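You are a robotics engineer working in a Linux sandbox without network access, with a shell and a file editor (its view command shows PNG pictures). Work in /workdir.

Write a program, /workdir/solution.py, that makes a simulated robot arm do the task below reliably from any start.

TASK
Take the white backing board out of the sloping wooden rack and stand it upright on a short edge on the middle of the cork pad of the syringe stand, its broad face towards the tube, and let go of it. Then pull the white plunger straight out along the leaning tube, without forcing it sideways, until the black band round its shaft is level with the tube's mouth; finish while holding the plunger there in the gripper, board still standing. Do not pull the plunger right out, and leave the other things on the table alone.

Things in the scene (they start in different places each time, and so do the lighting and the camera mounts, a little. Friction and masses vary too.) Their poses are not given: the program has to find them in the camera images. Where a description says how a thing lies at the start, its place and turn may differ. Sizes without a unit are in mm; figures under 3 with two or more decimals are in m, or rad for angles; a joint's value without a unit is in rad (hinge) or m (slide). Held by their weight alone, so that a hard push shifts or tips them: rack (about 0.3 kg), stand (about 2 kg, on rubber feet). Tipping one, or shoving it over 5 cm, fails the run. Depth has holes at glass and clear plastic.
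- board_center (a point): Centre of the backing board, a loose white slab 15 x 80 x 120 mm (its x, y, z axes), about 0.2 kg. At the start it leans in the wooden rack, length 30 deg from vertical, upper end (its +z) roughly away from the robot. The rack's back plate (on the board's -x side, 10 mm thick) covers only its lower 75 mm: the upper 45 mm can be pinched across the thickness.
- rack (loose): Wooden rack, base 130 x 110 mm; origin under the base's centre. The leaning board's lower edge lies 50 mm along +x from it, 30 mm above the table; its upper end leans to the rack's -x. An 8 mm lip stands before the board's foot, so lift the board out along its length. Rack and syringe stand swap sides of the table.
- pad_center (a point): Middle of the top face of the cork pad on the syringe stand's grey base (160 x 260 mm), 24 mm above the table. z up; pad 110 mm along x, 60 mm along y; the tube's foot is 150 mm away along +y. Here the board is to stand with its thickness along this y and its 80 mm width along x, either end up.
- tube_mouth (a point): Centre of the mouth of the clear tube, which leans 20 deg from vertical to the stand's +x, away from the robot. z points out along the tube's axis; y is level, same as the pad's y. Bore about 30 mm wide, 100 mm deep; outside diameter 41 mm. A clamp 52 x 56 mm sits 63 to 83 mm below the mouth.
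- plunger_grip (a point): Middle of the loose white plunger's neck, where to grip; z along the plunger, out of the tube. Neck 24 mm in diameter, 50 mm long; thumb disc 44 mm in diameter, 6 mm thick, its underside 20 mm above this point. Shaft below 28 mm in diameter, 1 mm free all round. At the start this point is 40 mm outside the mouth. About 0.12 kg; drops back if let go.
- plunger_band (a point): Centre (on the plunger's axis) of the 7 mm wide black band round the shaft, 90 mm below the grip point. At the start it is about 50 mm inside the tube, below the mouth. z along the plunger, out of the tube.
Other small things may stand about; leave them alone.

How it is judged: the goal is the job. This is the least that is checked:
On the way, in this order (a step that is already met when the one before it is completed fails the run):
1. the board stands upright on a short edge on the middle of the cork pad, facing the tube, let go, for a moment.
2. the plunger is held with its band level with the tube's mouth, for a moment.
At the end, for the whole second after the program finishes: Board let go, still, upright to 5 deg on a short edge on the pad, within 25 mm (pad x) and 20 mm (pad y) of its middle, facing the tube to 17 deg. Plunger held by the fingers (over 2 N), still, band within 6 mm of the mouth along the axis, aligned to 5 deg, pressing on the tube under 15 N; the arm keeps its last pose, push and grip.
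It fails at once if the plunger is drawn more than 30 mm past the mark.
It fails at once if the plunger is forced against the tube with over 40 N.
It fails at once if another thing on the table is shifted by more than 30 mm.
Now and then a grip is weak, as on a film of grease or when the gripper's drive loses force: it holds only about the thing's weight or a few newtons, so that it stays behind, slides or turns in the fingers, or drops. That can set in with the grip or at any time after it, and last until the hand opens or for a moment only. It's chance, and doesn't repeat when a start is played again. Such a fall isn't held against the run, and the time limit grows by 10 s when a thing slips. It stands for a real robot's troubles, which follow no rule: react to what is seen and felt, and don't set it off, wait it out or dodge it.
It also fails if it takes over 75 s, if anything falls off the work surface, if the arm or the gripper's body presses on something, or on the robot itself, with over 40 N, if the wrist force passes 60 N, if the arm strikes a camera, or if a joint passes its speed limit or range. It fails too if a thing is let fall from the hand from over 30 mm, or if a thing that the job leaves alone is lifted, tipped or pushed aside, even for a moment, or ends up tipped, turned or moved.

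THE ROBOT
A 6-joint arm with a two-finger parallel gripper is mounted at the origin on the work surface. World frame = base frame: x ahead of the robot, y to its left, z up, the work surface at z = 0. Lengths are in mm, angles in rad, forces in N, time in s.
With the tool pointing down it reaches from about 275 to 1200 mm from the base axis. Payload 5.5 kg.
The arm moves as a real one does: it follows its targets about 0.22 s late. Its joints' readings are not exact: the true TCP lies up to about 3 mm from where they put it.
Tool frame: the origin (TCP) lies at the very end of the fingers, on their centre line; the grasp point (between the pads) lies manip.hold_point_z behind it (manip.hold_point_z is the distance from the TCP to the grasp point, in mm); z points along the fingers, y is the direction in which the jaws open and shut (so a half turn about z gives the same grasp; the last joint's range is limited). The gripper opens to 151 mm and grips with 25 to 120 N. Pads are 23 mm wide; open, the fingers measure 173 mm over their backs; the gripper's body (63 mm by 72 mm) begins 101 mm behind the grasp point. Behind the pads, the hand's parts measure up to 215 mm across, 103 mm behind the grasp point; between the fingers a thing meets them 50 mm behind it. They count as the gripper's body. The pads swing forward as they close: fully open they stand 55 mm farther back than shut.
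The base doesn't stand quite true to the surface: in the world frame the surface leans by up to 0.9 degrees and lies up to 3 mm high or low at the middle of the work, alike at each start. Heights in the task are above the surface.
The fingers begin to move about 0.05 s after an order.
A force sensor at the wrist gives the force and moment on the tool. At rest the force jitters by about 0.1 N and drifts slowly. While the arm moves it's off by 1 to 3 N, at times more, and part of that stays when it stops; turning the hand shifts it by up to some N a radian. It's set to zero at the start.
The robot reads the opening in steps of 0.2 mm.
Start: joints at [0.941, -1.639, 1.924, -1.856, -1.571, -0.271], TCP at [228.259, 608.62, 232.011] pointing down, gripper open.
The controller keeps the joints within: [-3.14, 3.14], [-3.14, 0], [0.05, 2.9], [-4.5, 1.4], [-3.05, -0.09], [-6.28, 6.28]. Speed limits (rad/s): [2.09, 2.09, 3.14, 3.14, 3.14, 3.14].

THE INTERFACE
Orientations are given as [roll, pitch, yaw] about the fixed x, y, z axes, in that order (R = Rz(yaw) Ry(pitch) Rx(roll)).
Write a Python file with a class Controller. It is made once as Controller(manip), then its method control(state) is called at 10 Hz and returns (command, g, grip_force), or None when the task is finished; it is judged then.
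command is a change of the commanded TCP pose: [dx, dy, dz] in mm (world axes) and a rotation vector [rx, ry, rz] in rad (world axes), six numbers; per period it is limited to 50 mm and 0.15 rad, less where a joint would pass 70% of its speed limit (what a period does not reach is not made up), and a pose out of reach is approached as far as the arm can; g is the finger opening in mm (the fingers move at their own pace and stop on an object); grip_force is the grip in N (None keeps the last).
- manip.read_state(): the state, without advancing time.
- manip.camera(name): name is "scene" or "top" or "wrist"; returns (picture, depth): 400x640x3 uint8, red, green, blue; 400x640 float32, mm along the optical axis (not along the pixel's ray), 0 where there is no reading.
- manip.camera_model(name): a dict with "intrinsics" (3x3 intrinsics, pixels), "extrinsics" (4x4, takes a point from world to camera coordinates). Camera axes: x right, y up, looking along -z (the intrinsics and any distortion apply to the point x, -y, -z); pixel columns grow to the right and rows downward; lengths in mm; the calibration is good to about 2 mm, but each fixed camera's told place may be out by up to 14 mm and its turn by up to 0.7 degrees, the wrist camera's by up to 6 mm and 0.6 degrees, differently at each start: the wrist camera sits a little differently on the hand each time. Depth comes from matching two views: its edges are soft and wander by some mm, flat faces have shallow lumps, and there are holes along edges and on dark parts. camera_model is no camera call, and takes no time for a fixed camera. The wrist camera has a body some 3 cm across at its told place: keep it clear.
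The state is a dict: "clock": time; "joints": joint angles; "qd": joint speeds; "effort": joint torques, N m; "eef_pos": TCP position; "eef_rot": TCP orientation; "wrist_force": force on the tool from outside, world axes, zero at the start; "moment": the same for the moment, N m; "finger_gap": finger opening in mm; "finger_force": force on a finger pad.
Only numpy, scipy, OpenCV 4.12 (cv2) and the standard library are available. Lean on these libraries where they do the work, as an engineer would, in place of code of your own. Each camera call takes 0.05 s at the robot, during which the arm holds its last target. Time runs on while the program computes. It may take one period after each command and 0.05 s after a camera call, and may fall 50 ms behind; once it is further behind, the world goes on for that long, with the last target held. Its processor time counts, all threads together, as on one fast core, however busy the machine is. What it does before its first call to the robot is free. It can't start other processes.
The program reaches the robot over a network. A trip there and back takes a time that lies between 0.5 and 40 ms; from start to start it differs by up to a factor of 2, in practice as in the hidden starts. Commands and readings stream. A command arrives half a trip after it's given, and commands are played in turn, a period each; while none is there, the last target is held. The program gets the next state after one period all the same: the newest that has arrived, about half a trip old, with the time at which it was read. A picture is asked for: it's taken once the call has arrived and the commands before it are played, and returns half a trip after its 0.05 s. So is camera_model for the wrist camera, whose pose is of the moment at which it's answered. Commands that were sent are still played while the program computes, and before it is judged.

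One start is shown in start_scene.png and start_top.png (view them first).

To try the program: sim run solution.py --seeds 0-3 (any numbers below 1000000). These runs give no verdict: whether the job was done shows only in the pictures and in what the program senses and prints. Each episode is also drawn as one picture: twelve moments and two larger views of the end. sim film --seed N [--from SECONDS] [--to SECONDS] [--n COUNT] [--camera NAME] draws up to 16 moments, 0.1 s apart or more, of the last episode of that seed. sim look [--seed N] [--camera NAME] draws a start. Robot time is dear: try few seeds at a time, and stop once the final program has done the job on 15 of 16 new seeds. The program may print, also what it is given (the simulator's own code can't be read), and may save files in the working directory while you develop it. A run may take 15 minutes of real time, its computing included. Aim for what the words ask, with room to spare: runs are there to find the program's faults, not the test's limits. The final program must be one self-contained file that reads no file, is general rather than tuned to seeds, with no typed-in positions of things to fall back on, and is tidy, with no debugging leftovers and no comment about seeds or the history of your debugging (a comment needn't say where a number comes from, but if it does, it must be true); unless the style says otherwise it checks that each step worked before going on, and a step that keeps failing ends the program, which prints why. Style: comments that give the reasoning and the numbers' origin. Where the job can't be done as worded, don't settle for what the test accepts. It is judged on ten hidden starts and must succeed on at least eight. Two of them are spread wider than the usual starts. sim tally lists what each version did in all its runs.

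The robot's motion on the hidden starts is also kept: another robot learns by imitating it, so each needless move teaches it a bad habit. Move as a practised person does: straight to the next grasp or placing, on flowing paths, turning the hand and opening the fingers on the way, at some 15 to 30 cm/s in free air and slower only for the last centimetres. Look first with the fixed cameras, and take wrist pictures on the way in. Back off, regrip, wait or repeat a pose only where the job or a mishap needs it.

View /workdir/start_scene.png

View /workdir/start_top.png

```bash
cd /workdir; ls -la; sim --help; sim run --help; sim look --help; sim film --help; python3 -V; nproc; python3 -c "import matplotlib; print(matplotlib.__version__)"
```

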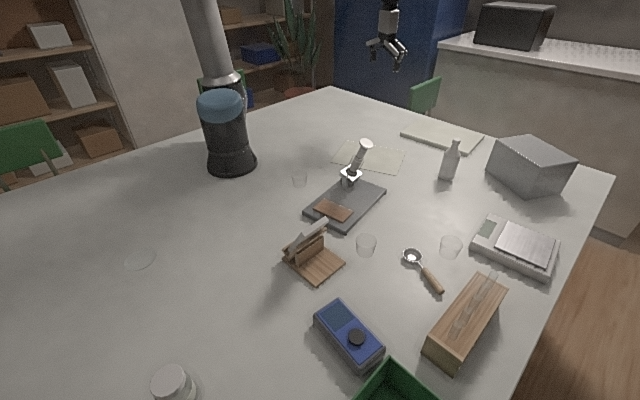

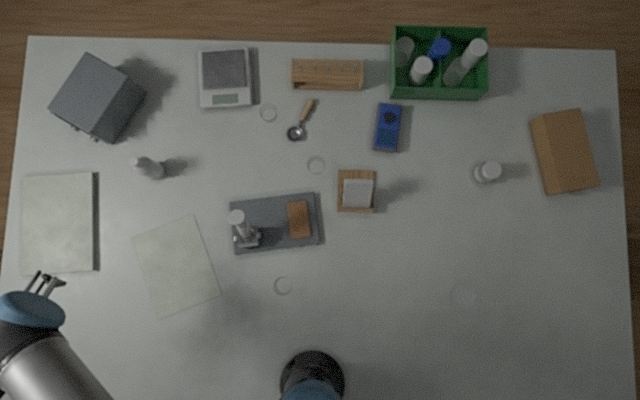

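```text
total 716
drwxr-xr-x  3 agent agent   4096 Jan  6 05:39 .
drwxr-xr-x 23 root  root    4096 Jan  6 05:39 ..
drwxr-xr-x  2 agent agent   4096 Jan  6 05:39 pics
-rw-r--r--  1 agent agent 359365 Jan  1  1970 start_scene.png
-rw-r--r--  1 agent agent 358297 Jan  1  1970 start_top.png
usage: sim [-h] {run,look,film,tally} ...

positional arguments:
  {run,look,film,tally}

options:
  -h, --help            show this help message and exit
usage: sim run [-h] [--seeds SEEDS] [--film] program

positional arguments:
  program

options:
  -h, --help     show this help message and exit
  --seeds SEEDS
  --film
usage: sim look [-h] [--seed SEED] [--camera CAMERA]

options:
  -h, --help       show this help message and exit
  --seed SEED
  --camera CAMERA
usage: sim film [-h] [--seed SEED] [--from START] [--to STOP] [--n N]
                [--camera CAMERA]

options:
  -h, --help       show this help message and exit
  --seed SEED
  --from START
  --to STOP
  --n N
  --camera CAMERA
Python 3.13.15
4
Traceback (most recent call last):
  File "<string>", line 1, in <module>
    import matplotlib; print(matplotlib.__version__)
    ^^^^^^^^^^^^^^^^^
ModuleNotFoundError: No module named 'matplotlib'
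```

```bash
cd /workdir; mkdir -p data dev; cat > dev/cap.py <<'E'
import numpy as np, pickle, os, time
class Controller:
    def __init__(s, m): s.m=m
    def control(s, st):
        d={'state':st,'hp':s.m.hold_point_z}
        for n in ('scene','top','wrist'):
            d[n]=s.m.camera(n)+(s.m.camera_model(n),)
        k=len([f for f in os.listdir('/workdir/data') if f.startswith('cap')])
        pickle.dump(d,open('/workdir/data/cap_%d.pkl'%os.getpid(),'wb')) if 0 else pickle.dump(d,open('/workdir/data/cap_%f.pkl'%time.time(),'wb'))
        print(st, d['hp'], [a for a in dir(s.m) if a[0]!='_'])
        for n in ('scene','top','wrist'): print(n,d[n][2])
        return None
E
sim run dev/cap.py --seeds 0-0; ls data pics
```

```text
seed 0: ran (1.52 s)
  peaks (forces smoothed over 0.04 s; joint_speed as a share of its limit): {'wrist_N': 0.04, 'joint_speed': 0.0}
  printed:
    {'clock': 0.0, 'joints': array([ 0.94099289, -1.63870377,  1.92421359, -1.85629733, -1.57080095,
           -0.2710188 ]), 'qd': array([ 3.79465728e-04, -1.41493178e-04, -7.04160240e-04, -4.60669417e-04,
           -8.64093493e-04, -1.59833936e-05]), 'effort': array([-5.04807072e-01, -3.87672341e+01, -4.74479037e+01, -4.58902706e+00,
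           -1.38000998e-02,  2.79885614e-03]), 'eef_pos': array([228.258242  , 608.61136265, 232.00383324]), 'eef_rot': array([3.14159056e+00, 9.73624736e-06, 1.21201169e+00]), 'wrist_force': array([0., 0., 0.]), 'moment': array([-6.73817462e-05, -9.48082696e-04,  5.73505083e-04]), 'finger_force': 0.0, 'finger_gap': 150.72} 18.0 ['Unreachable', 'camera', 'camera_model', 'hold_point_z', 'read_state']
    scene {'intrinsics': array([[312.65366222,   0.        , 320.43240728],
           [  0.        , 312.65366222, 201.66576125],
           [  0.        ,   0.        ,   1.        ]]), 'extrinsics': array([[ 7.30590612e-01,  6.82716830e-01, -1.16227186e-02,
            -3.63382879e+02],
           [-4.38982223e-01,  4.82666438e-01,  7.57844125e-01,
             1.59143181e+02],
           [ 5.23002834e-01, -5.48571636e-01,  6.52332120e-01,
            -1.21680585e+03],
           [ 0.00000000e+00,  0.00000000e+00,  0.00000000e+00,
             1.00000000e+00]])}
    top {'intrinsics': array([[406.00599965,   0.        , 326.59627286],
           [  0.        , 406.00599965, 201.40740149],
           [  0.        ,   0.        ,   1.        ]]), 'extrinsics': array([[-1.29424284e-02, -9.99832484e-01,  1.29421107e-02,
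            -4.50183500e+01],
           [ 9.90233278e-01, -1.10191191e-02,  1.38984292e-01,
            -5.63656677e+02],
           [-1.38818399e-01,  1.46145029e-02,  9.90210012e-01,
            -1.18699940e+03],
           [ 0.00000000e+00,  0.00000000e+00,  0.00000000e+00,
             1.00000000e+00]])}
    wrist {'intrinsics': array([[385.40213074,   0.        , 322.17175473],
           [  0.        , 385.40213074, 196.26227725],
           [  0.        ,   0.        ,   1.        ]]), 'extrinsics': array([[ 9.36236303e-01, -3.51370435e-01,  6.33711721e-04,
             1.17148983e+01],
           [ 3.30310726e-01,  8.79504247e-01, -3.42588827e-01,
            -5.41423176e+02],
           [ 1.19818233e-01,  3.20953418e-01,  9.39485228e-01,
            -6.82085216e+02],
           [ 0.00000000e+00,  0.00000000e+00,  0.00000000e+00,
             1.00000000e+00]])}
1 run
data:
cap_1799213984.524809.pkl

pics:
```

```bash
cd /workdir; sim run dev/cap.py --seeds 1-9 | grep -A2 '^seed'|grep seed; ls data pics; i=0; for f in $(ls data/cap_*.pkl|sort); do mv $f data/s$i.pkl; i=$((i+1)); done
cat > dev/v.py <<'E'
import pickle,numpy as np,cv2
rows=[]
for i in range(10):
    d=pickle.load(open(f'data/s{i}.pkl','rb'))
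    rows.append(np.hstack([d['scene'][0],d['top'][0],d['wrist'][0]])[...,::-1])
    print(i,[np.linalg.inv(d[n][2]['extrinsics'])[:3,3].round() for n in('scene','top','wrist')],d['state']['eef_pos'].round())
cv2.imwrite('pics/a.png',np.vstack(rows[:5]));cv2.imwrite('pics/b.png',np.vstack(rows[5:]))
E
python3 dev/v.py
```

```text
seed 1: ran (1.52 s)
seed 2: ran (1.51 s)
seed 3: ran (1.53 s)
seed 4: ran (1.52 s)
seed 5: ran (1.53 s)
seed 6: ran (1.55 s)
seed 7: ran (1.52 s)
seed 8: ran (1.54 s)
seed 9: ran (1.54 s)
data:
cap_1799213984.524809.pkl
cap_1799213997.077607.pkl
cap_1799213997.131859.pkl
cap_1799213997.158651.pkl
cap_1799213997.165278.pkl
cap_1799214000.983379.pkl
cap_1799214001.137966.pkl
cap_1799214001.298097.pkl
cap_1799214001.304556.pkl
cap_1799214004.459428.pkl

pics:
0 [array([ 972., -496.,  669.]), array([ 393.,  -34., 1254.]), array([250., 699., 455.])] [228. 609. 232.]
1 [array([ 988., -484.,  646.]), array([ 384.,   -7., 1283.]), array([250., 699., 455.])] [228. 609. 232.]
2 [array([ 978., -516.,  623.]), array([ 366.,  -20., 1269.]), array([250., 699., 455.])] [228. 609. 232.]
3 [array([ 987., -475.,  655.]), array([ 368.,  -34., 1269.]), array([250., 699., 455.])] [228. 609. 232.]
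4 [array([ 990., -497.,  648.]), array([ 396.,  -23., 1282.]), array([250., 699., 455.])] [228. 609. 232.]
5 [array([ 982., -504.,  651.]), array([ 380.,  -11., 1259.]), array([250., 699., 455.])] [228. 609. 232.]
6 [array([ 963., -507.,  625.]), array([ 360.,  -34., 1255.]), array([250., 699., 455.])] [228. 609. 232.]
7 [array([1009., -493.,  624.]), array([ 401.,  -18., 1271.]), array([250., 699., 455.])] [228. 609. 232.]
8 [array([ 975., -495.,  660.]), array([ 403.,  -35., 1267.]), array([250., 699., 455.])] [228. 609. 232.]
9 [array([ 974., -485.,  638.]), array([ 385.,  -19., 1278.]), array([250., 699., 455.])] [228. 609. 232.]
```

View /workdir/pics/a.png

View /workdir/pics/b.png

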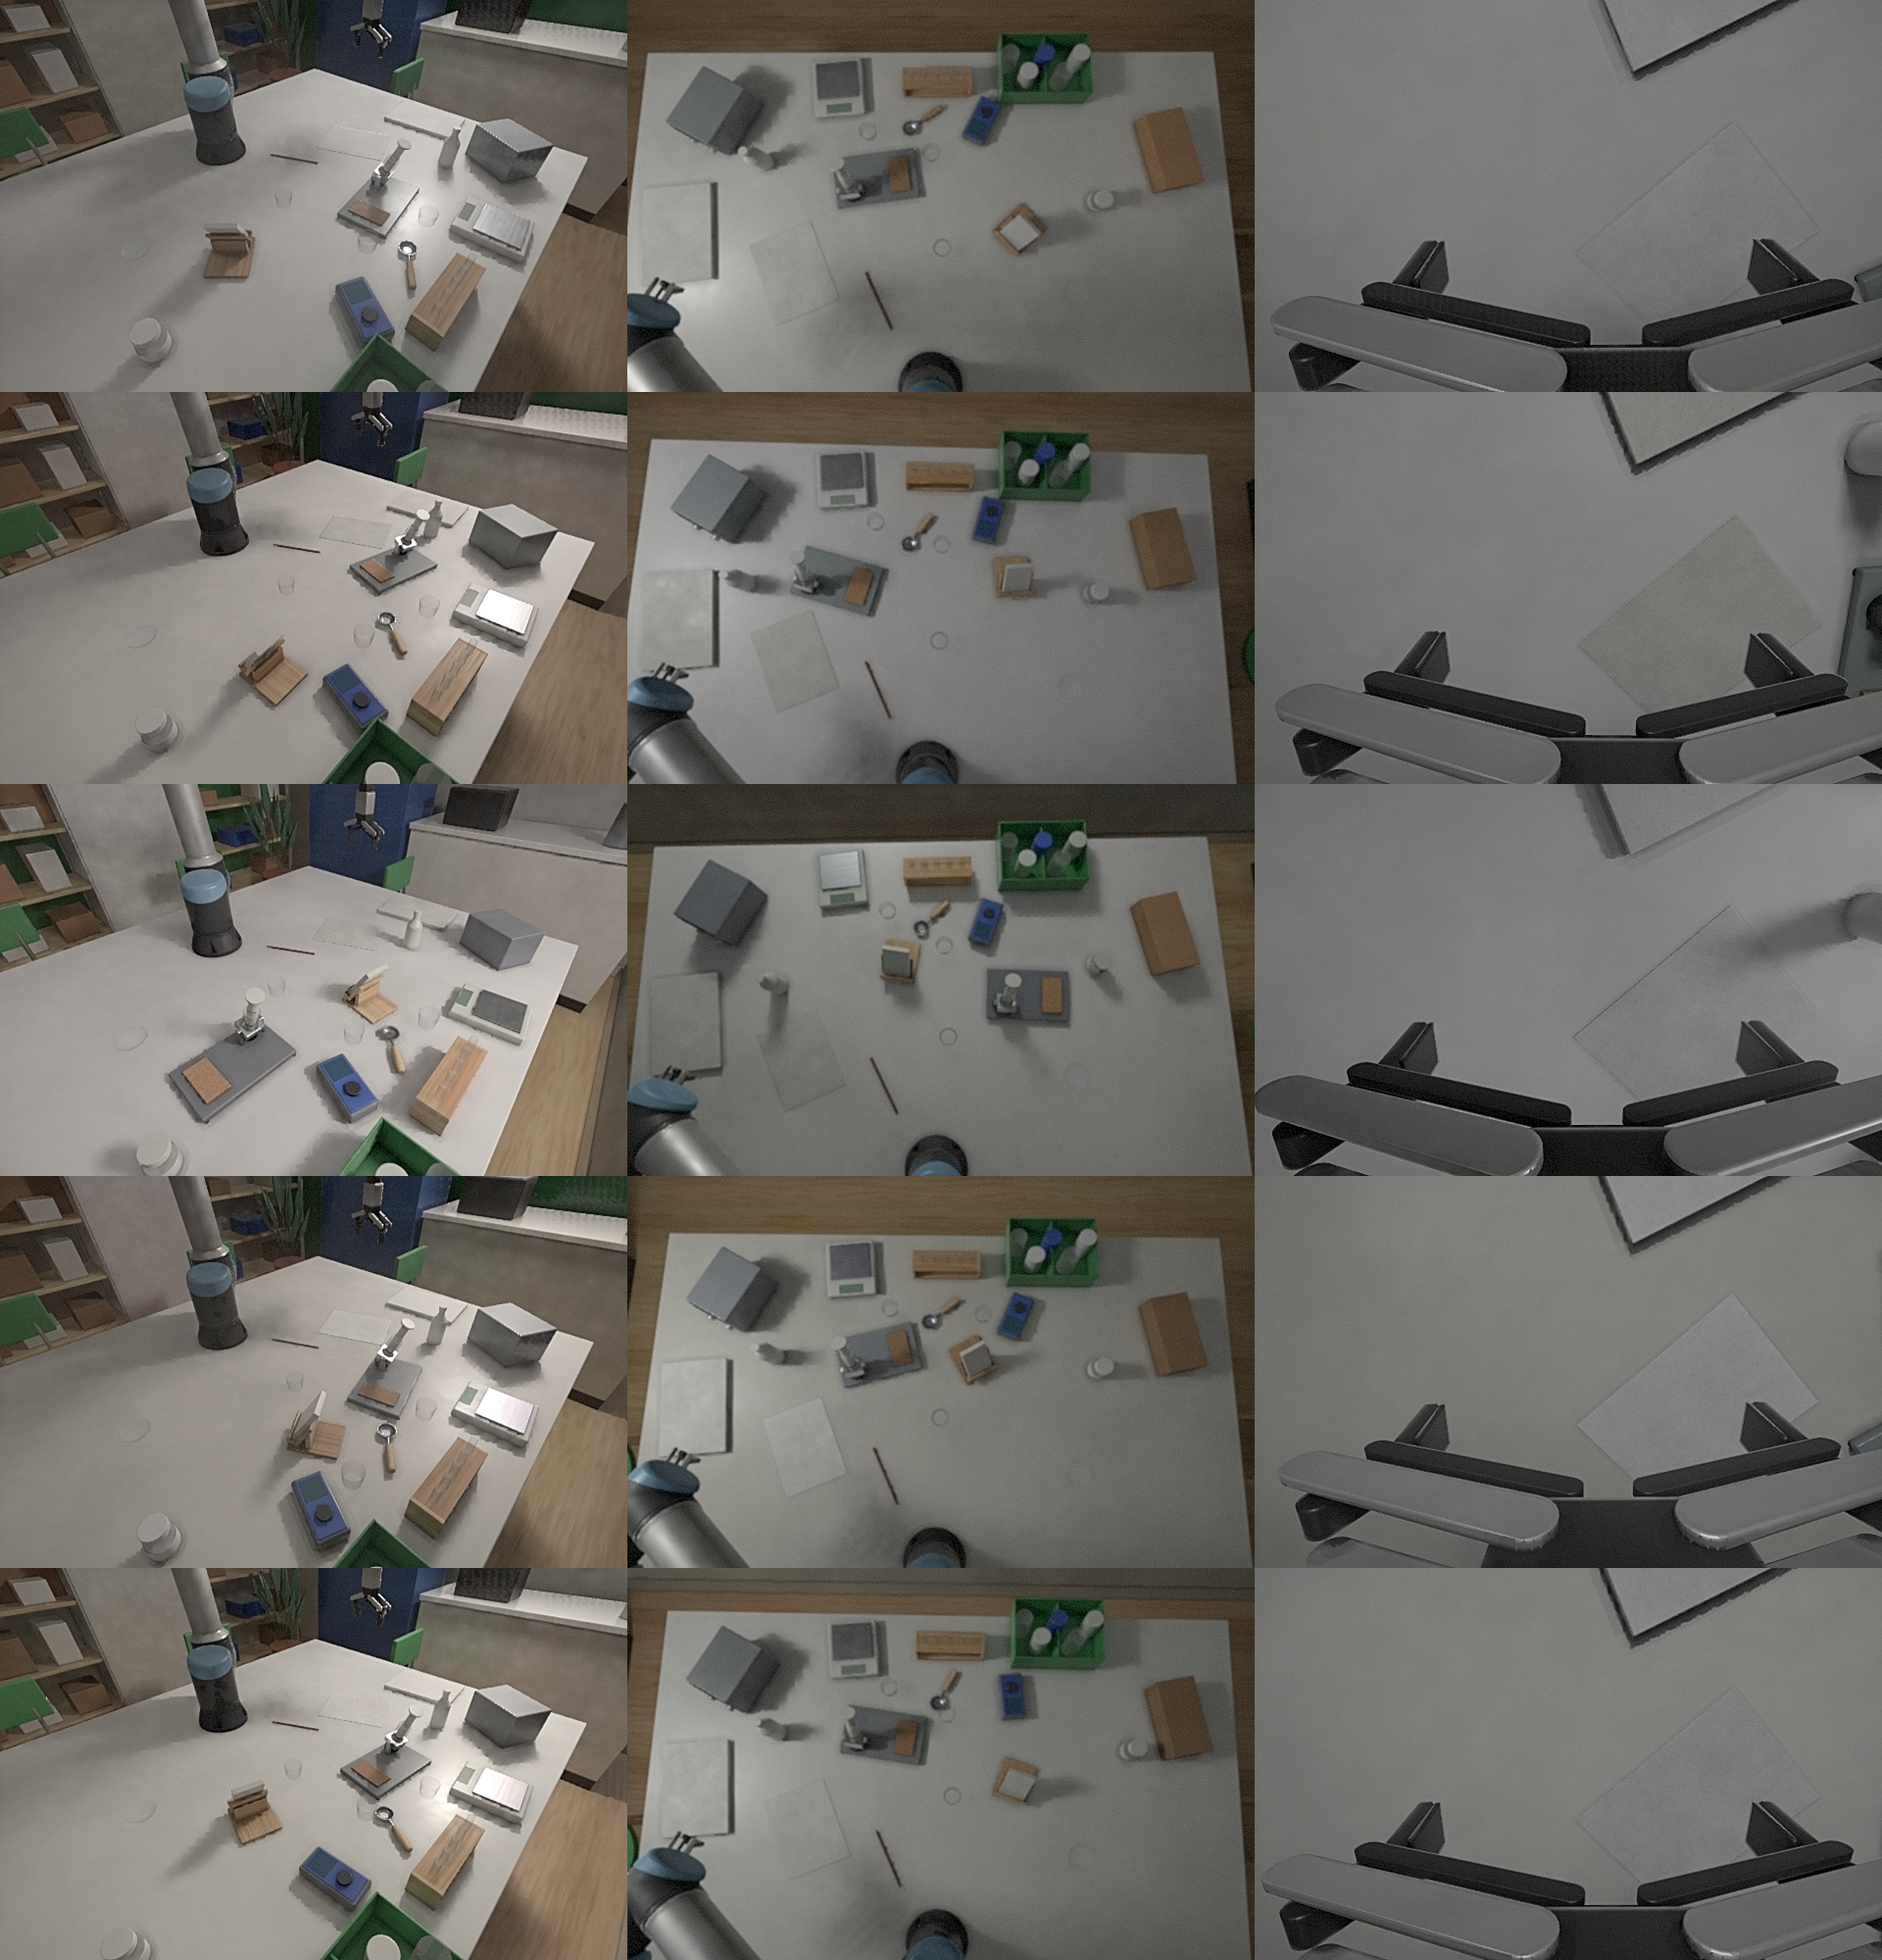

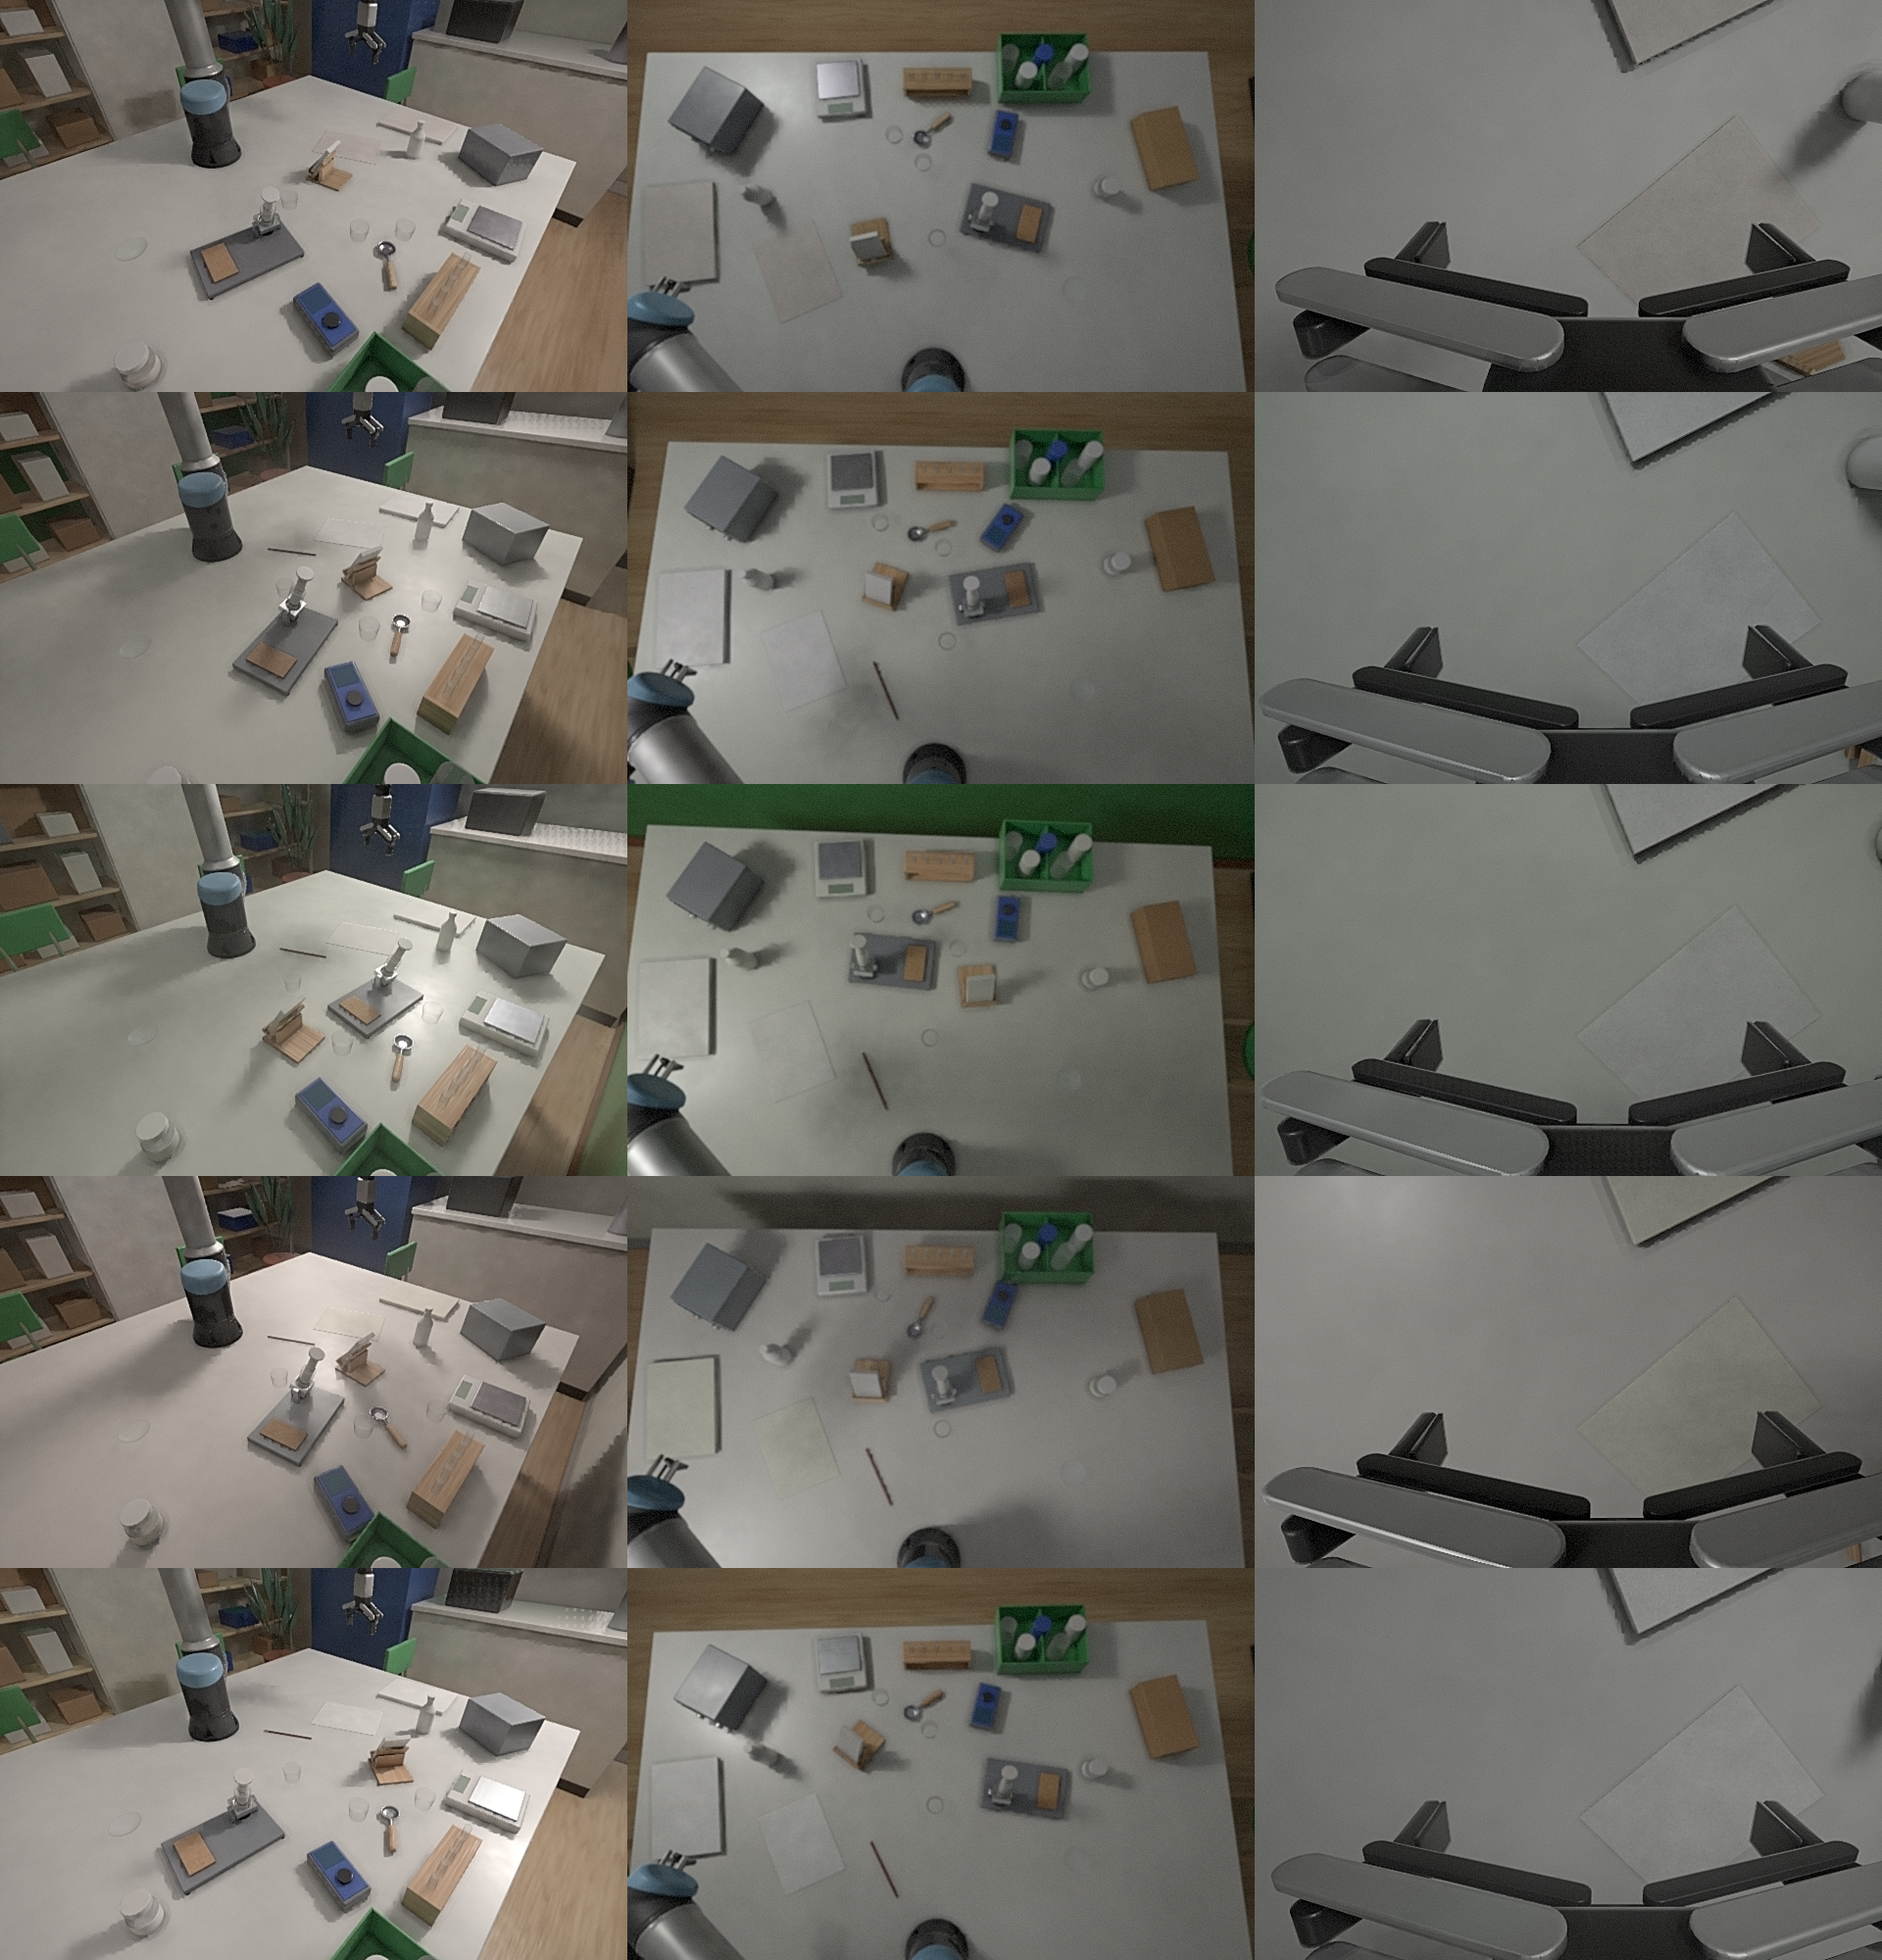

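```bash
cd /workdir; cat > dev/u.py <<'E'
import pickle,numpy as np,cv2
def cloud(img,dep,m):
    K=m['intrinsics'];T=np.linalg.inv(m['extrinsics'])
    v,u=np.mgrid[:400,:640]
    P=np.stack([(u-K[0,2])/K[0,0]*dep,-(v-K[1,2])/K[1,1]*dep,-dep],-1)
    return P@T[:3,:3].T+T[:3,3]
def cm(z,lo,hi,ok):
    c=cv2.applyColorMap(np.clip((z-lo)/(hi-lo)*255,0,255).astype(np.uint8),cv2.COLORMAP_TURBO);c[~ok]=0;return c
E
cat > dev/v.py <<'E'
from u import *
rows=[]
for i in (2,6):
    d=pickle.load(open(f'data/s{i}.pkl','rb'))
    for n,(a,b) in (('scene',(160,140)),('top',(200,110))):
        P=cloud(*d[n]); s=np.s_[b:b+190,a:a+280]
        rows.append(cv2.resize(np.hstack([d[n][0][...,::-1][s],cm(P[...,2],-20,200,d[n][1]>0)[s]]),None,fx=3,fy=3,interpolation=cv2.INTER_CUBIC))
cv2.imwrite('pics/a.png',np.vstack(rows))
d=pickle.load(open(f'data/s2.pkl','rb'))
cv2.imwrite('pics/b.png',np.vstack([np.hstack([cm(cloud(*d[n])[...,2],-25,25,d[n][1]>0),cm(d[n][1],0,1500 if n!='wrist' else 500,d[n][1]>0)]) for n in('scene','top','wrist')]))
from scipy.spatial.transform import Rotation as R
st=d['state'];Rt=R.from_euler('xyz',st['eef_rot']).as_matrix();T=np.linalg.inv(d['wrist'][2]['extrinsics'])
print(Rt.T@(T[:3,3]-st['eef_pos']),Rt.T@T[:3,:3])
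for i in range(10):
    d=pickle.load(open(f'data/s{i}.pkl','rb'))
    for n in('scene','top','wrist'):
        P=cloud(*d[n])[d[n][1]>0];P=P[(abs(P[:,2])<30)&(P[:,0]>100)&(P[:,0]<850)&(abs(P[:,1])<800)]
        A=np.c_[(P[:,:2]-[550,0])/1000,np.ones(len(P))];k=np.ones(len(P),bool)
        for t in (10,6,4,4,4):
            c=np.linalg.lstsq(A[k],P[k,2],rcond=None)[0];r=P[:,2]-A@c;k=abs(r)<t
        print(n,c.round(1),r[k].std().round(2),end=' | ')
    print()
E
python3 dev/v.py
```

View /workdir/pics/a.png

View /workdir/pics/b.png

```text
[  92.31937408  -11.83292333 -223.30579375] [[-2.35322609e-04  9.39484201e-01  3.42592150e-01]
 [ 9.99999774e-01  4.37110097e-04 -5.11790694e-04]
 [-6.30569759e-04  3.42591952e-01 -9.39484091e-01]]
scene [-16.3  -2.6  19.3] 1.48 | top [-12.   -9.2   5.8] 2.01 | wrist [-22.7 -13.7  -2.8] 1.05 | 
scene [-9.1  0.2 -0.5] 1.47 | top [-4.4 -8.8 10.2] 2.04 | wrist [ -9.  -16.7   2.9] 1.06 | 
scene [-6.9 -5.  -3.1] 1.49 | top [-12.   -0.9  -6.4] 2.03 | wrist [-17.4 -16.3   2.4] 1.05 | 
scene [-15.3 -10.4  13.2] 1.48 | top [-12.8 -10.2 -14.1] 2.05 | wrist [-17.3 -16.7  -2.3] 1.06 | 
scene [ -6.  -15.1  -4.9] 1.49 | top [-11.1 -19.2   6.4] 2.03 | wrist [-19.4 -15.7   2.5] 1.05 | 
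scene [-14.2 -15.8   3.2] 1.45 | top [ -9.7 -10.8  -3.1] 2.03 | wrist [-12.8 -15.2   1.2] 1.06 | 
scene [-15.7  -7.5   4.8] 1.45 | top [ -0.8 -12.2  -2.2] 2.03 | wrist [-14.5 -21.1   4.9] 1.06 | 
scene [ -1.9 -19.5  -7.2] 1.47 | top [ -9.4 -12.2   8.5] 2.03 | wrist [ -9.4 -18.1   5.5] 1.05 | 
scene [-4.1 -9.5  3.7] 1.49 | top [ -7.3 -19.9   2.9] 2.03 | wrist [-18.2 -16.6   7.4] 1.04 | 
scene [-5.2 -2.3  6.1] 1.48 | top [ -7.8 -12.5   4.5] 2.03 | wrist [-10.2  -9.7   0.6] 1.06 |
```

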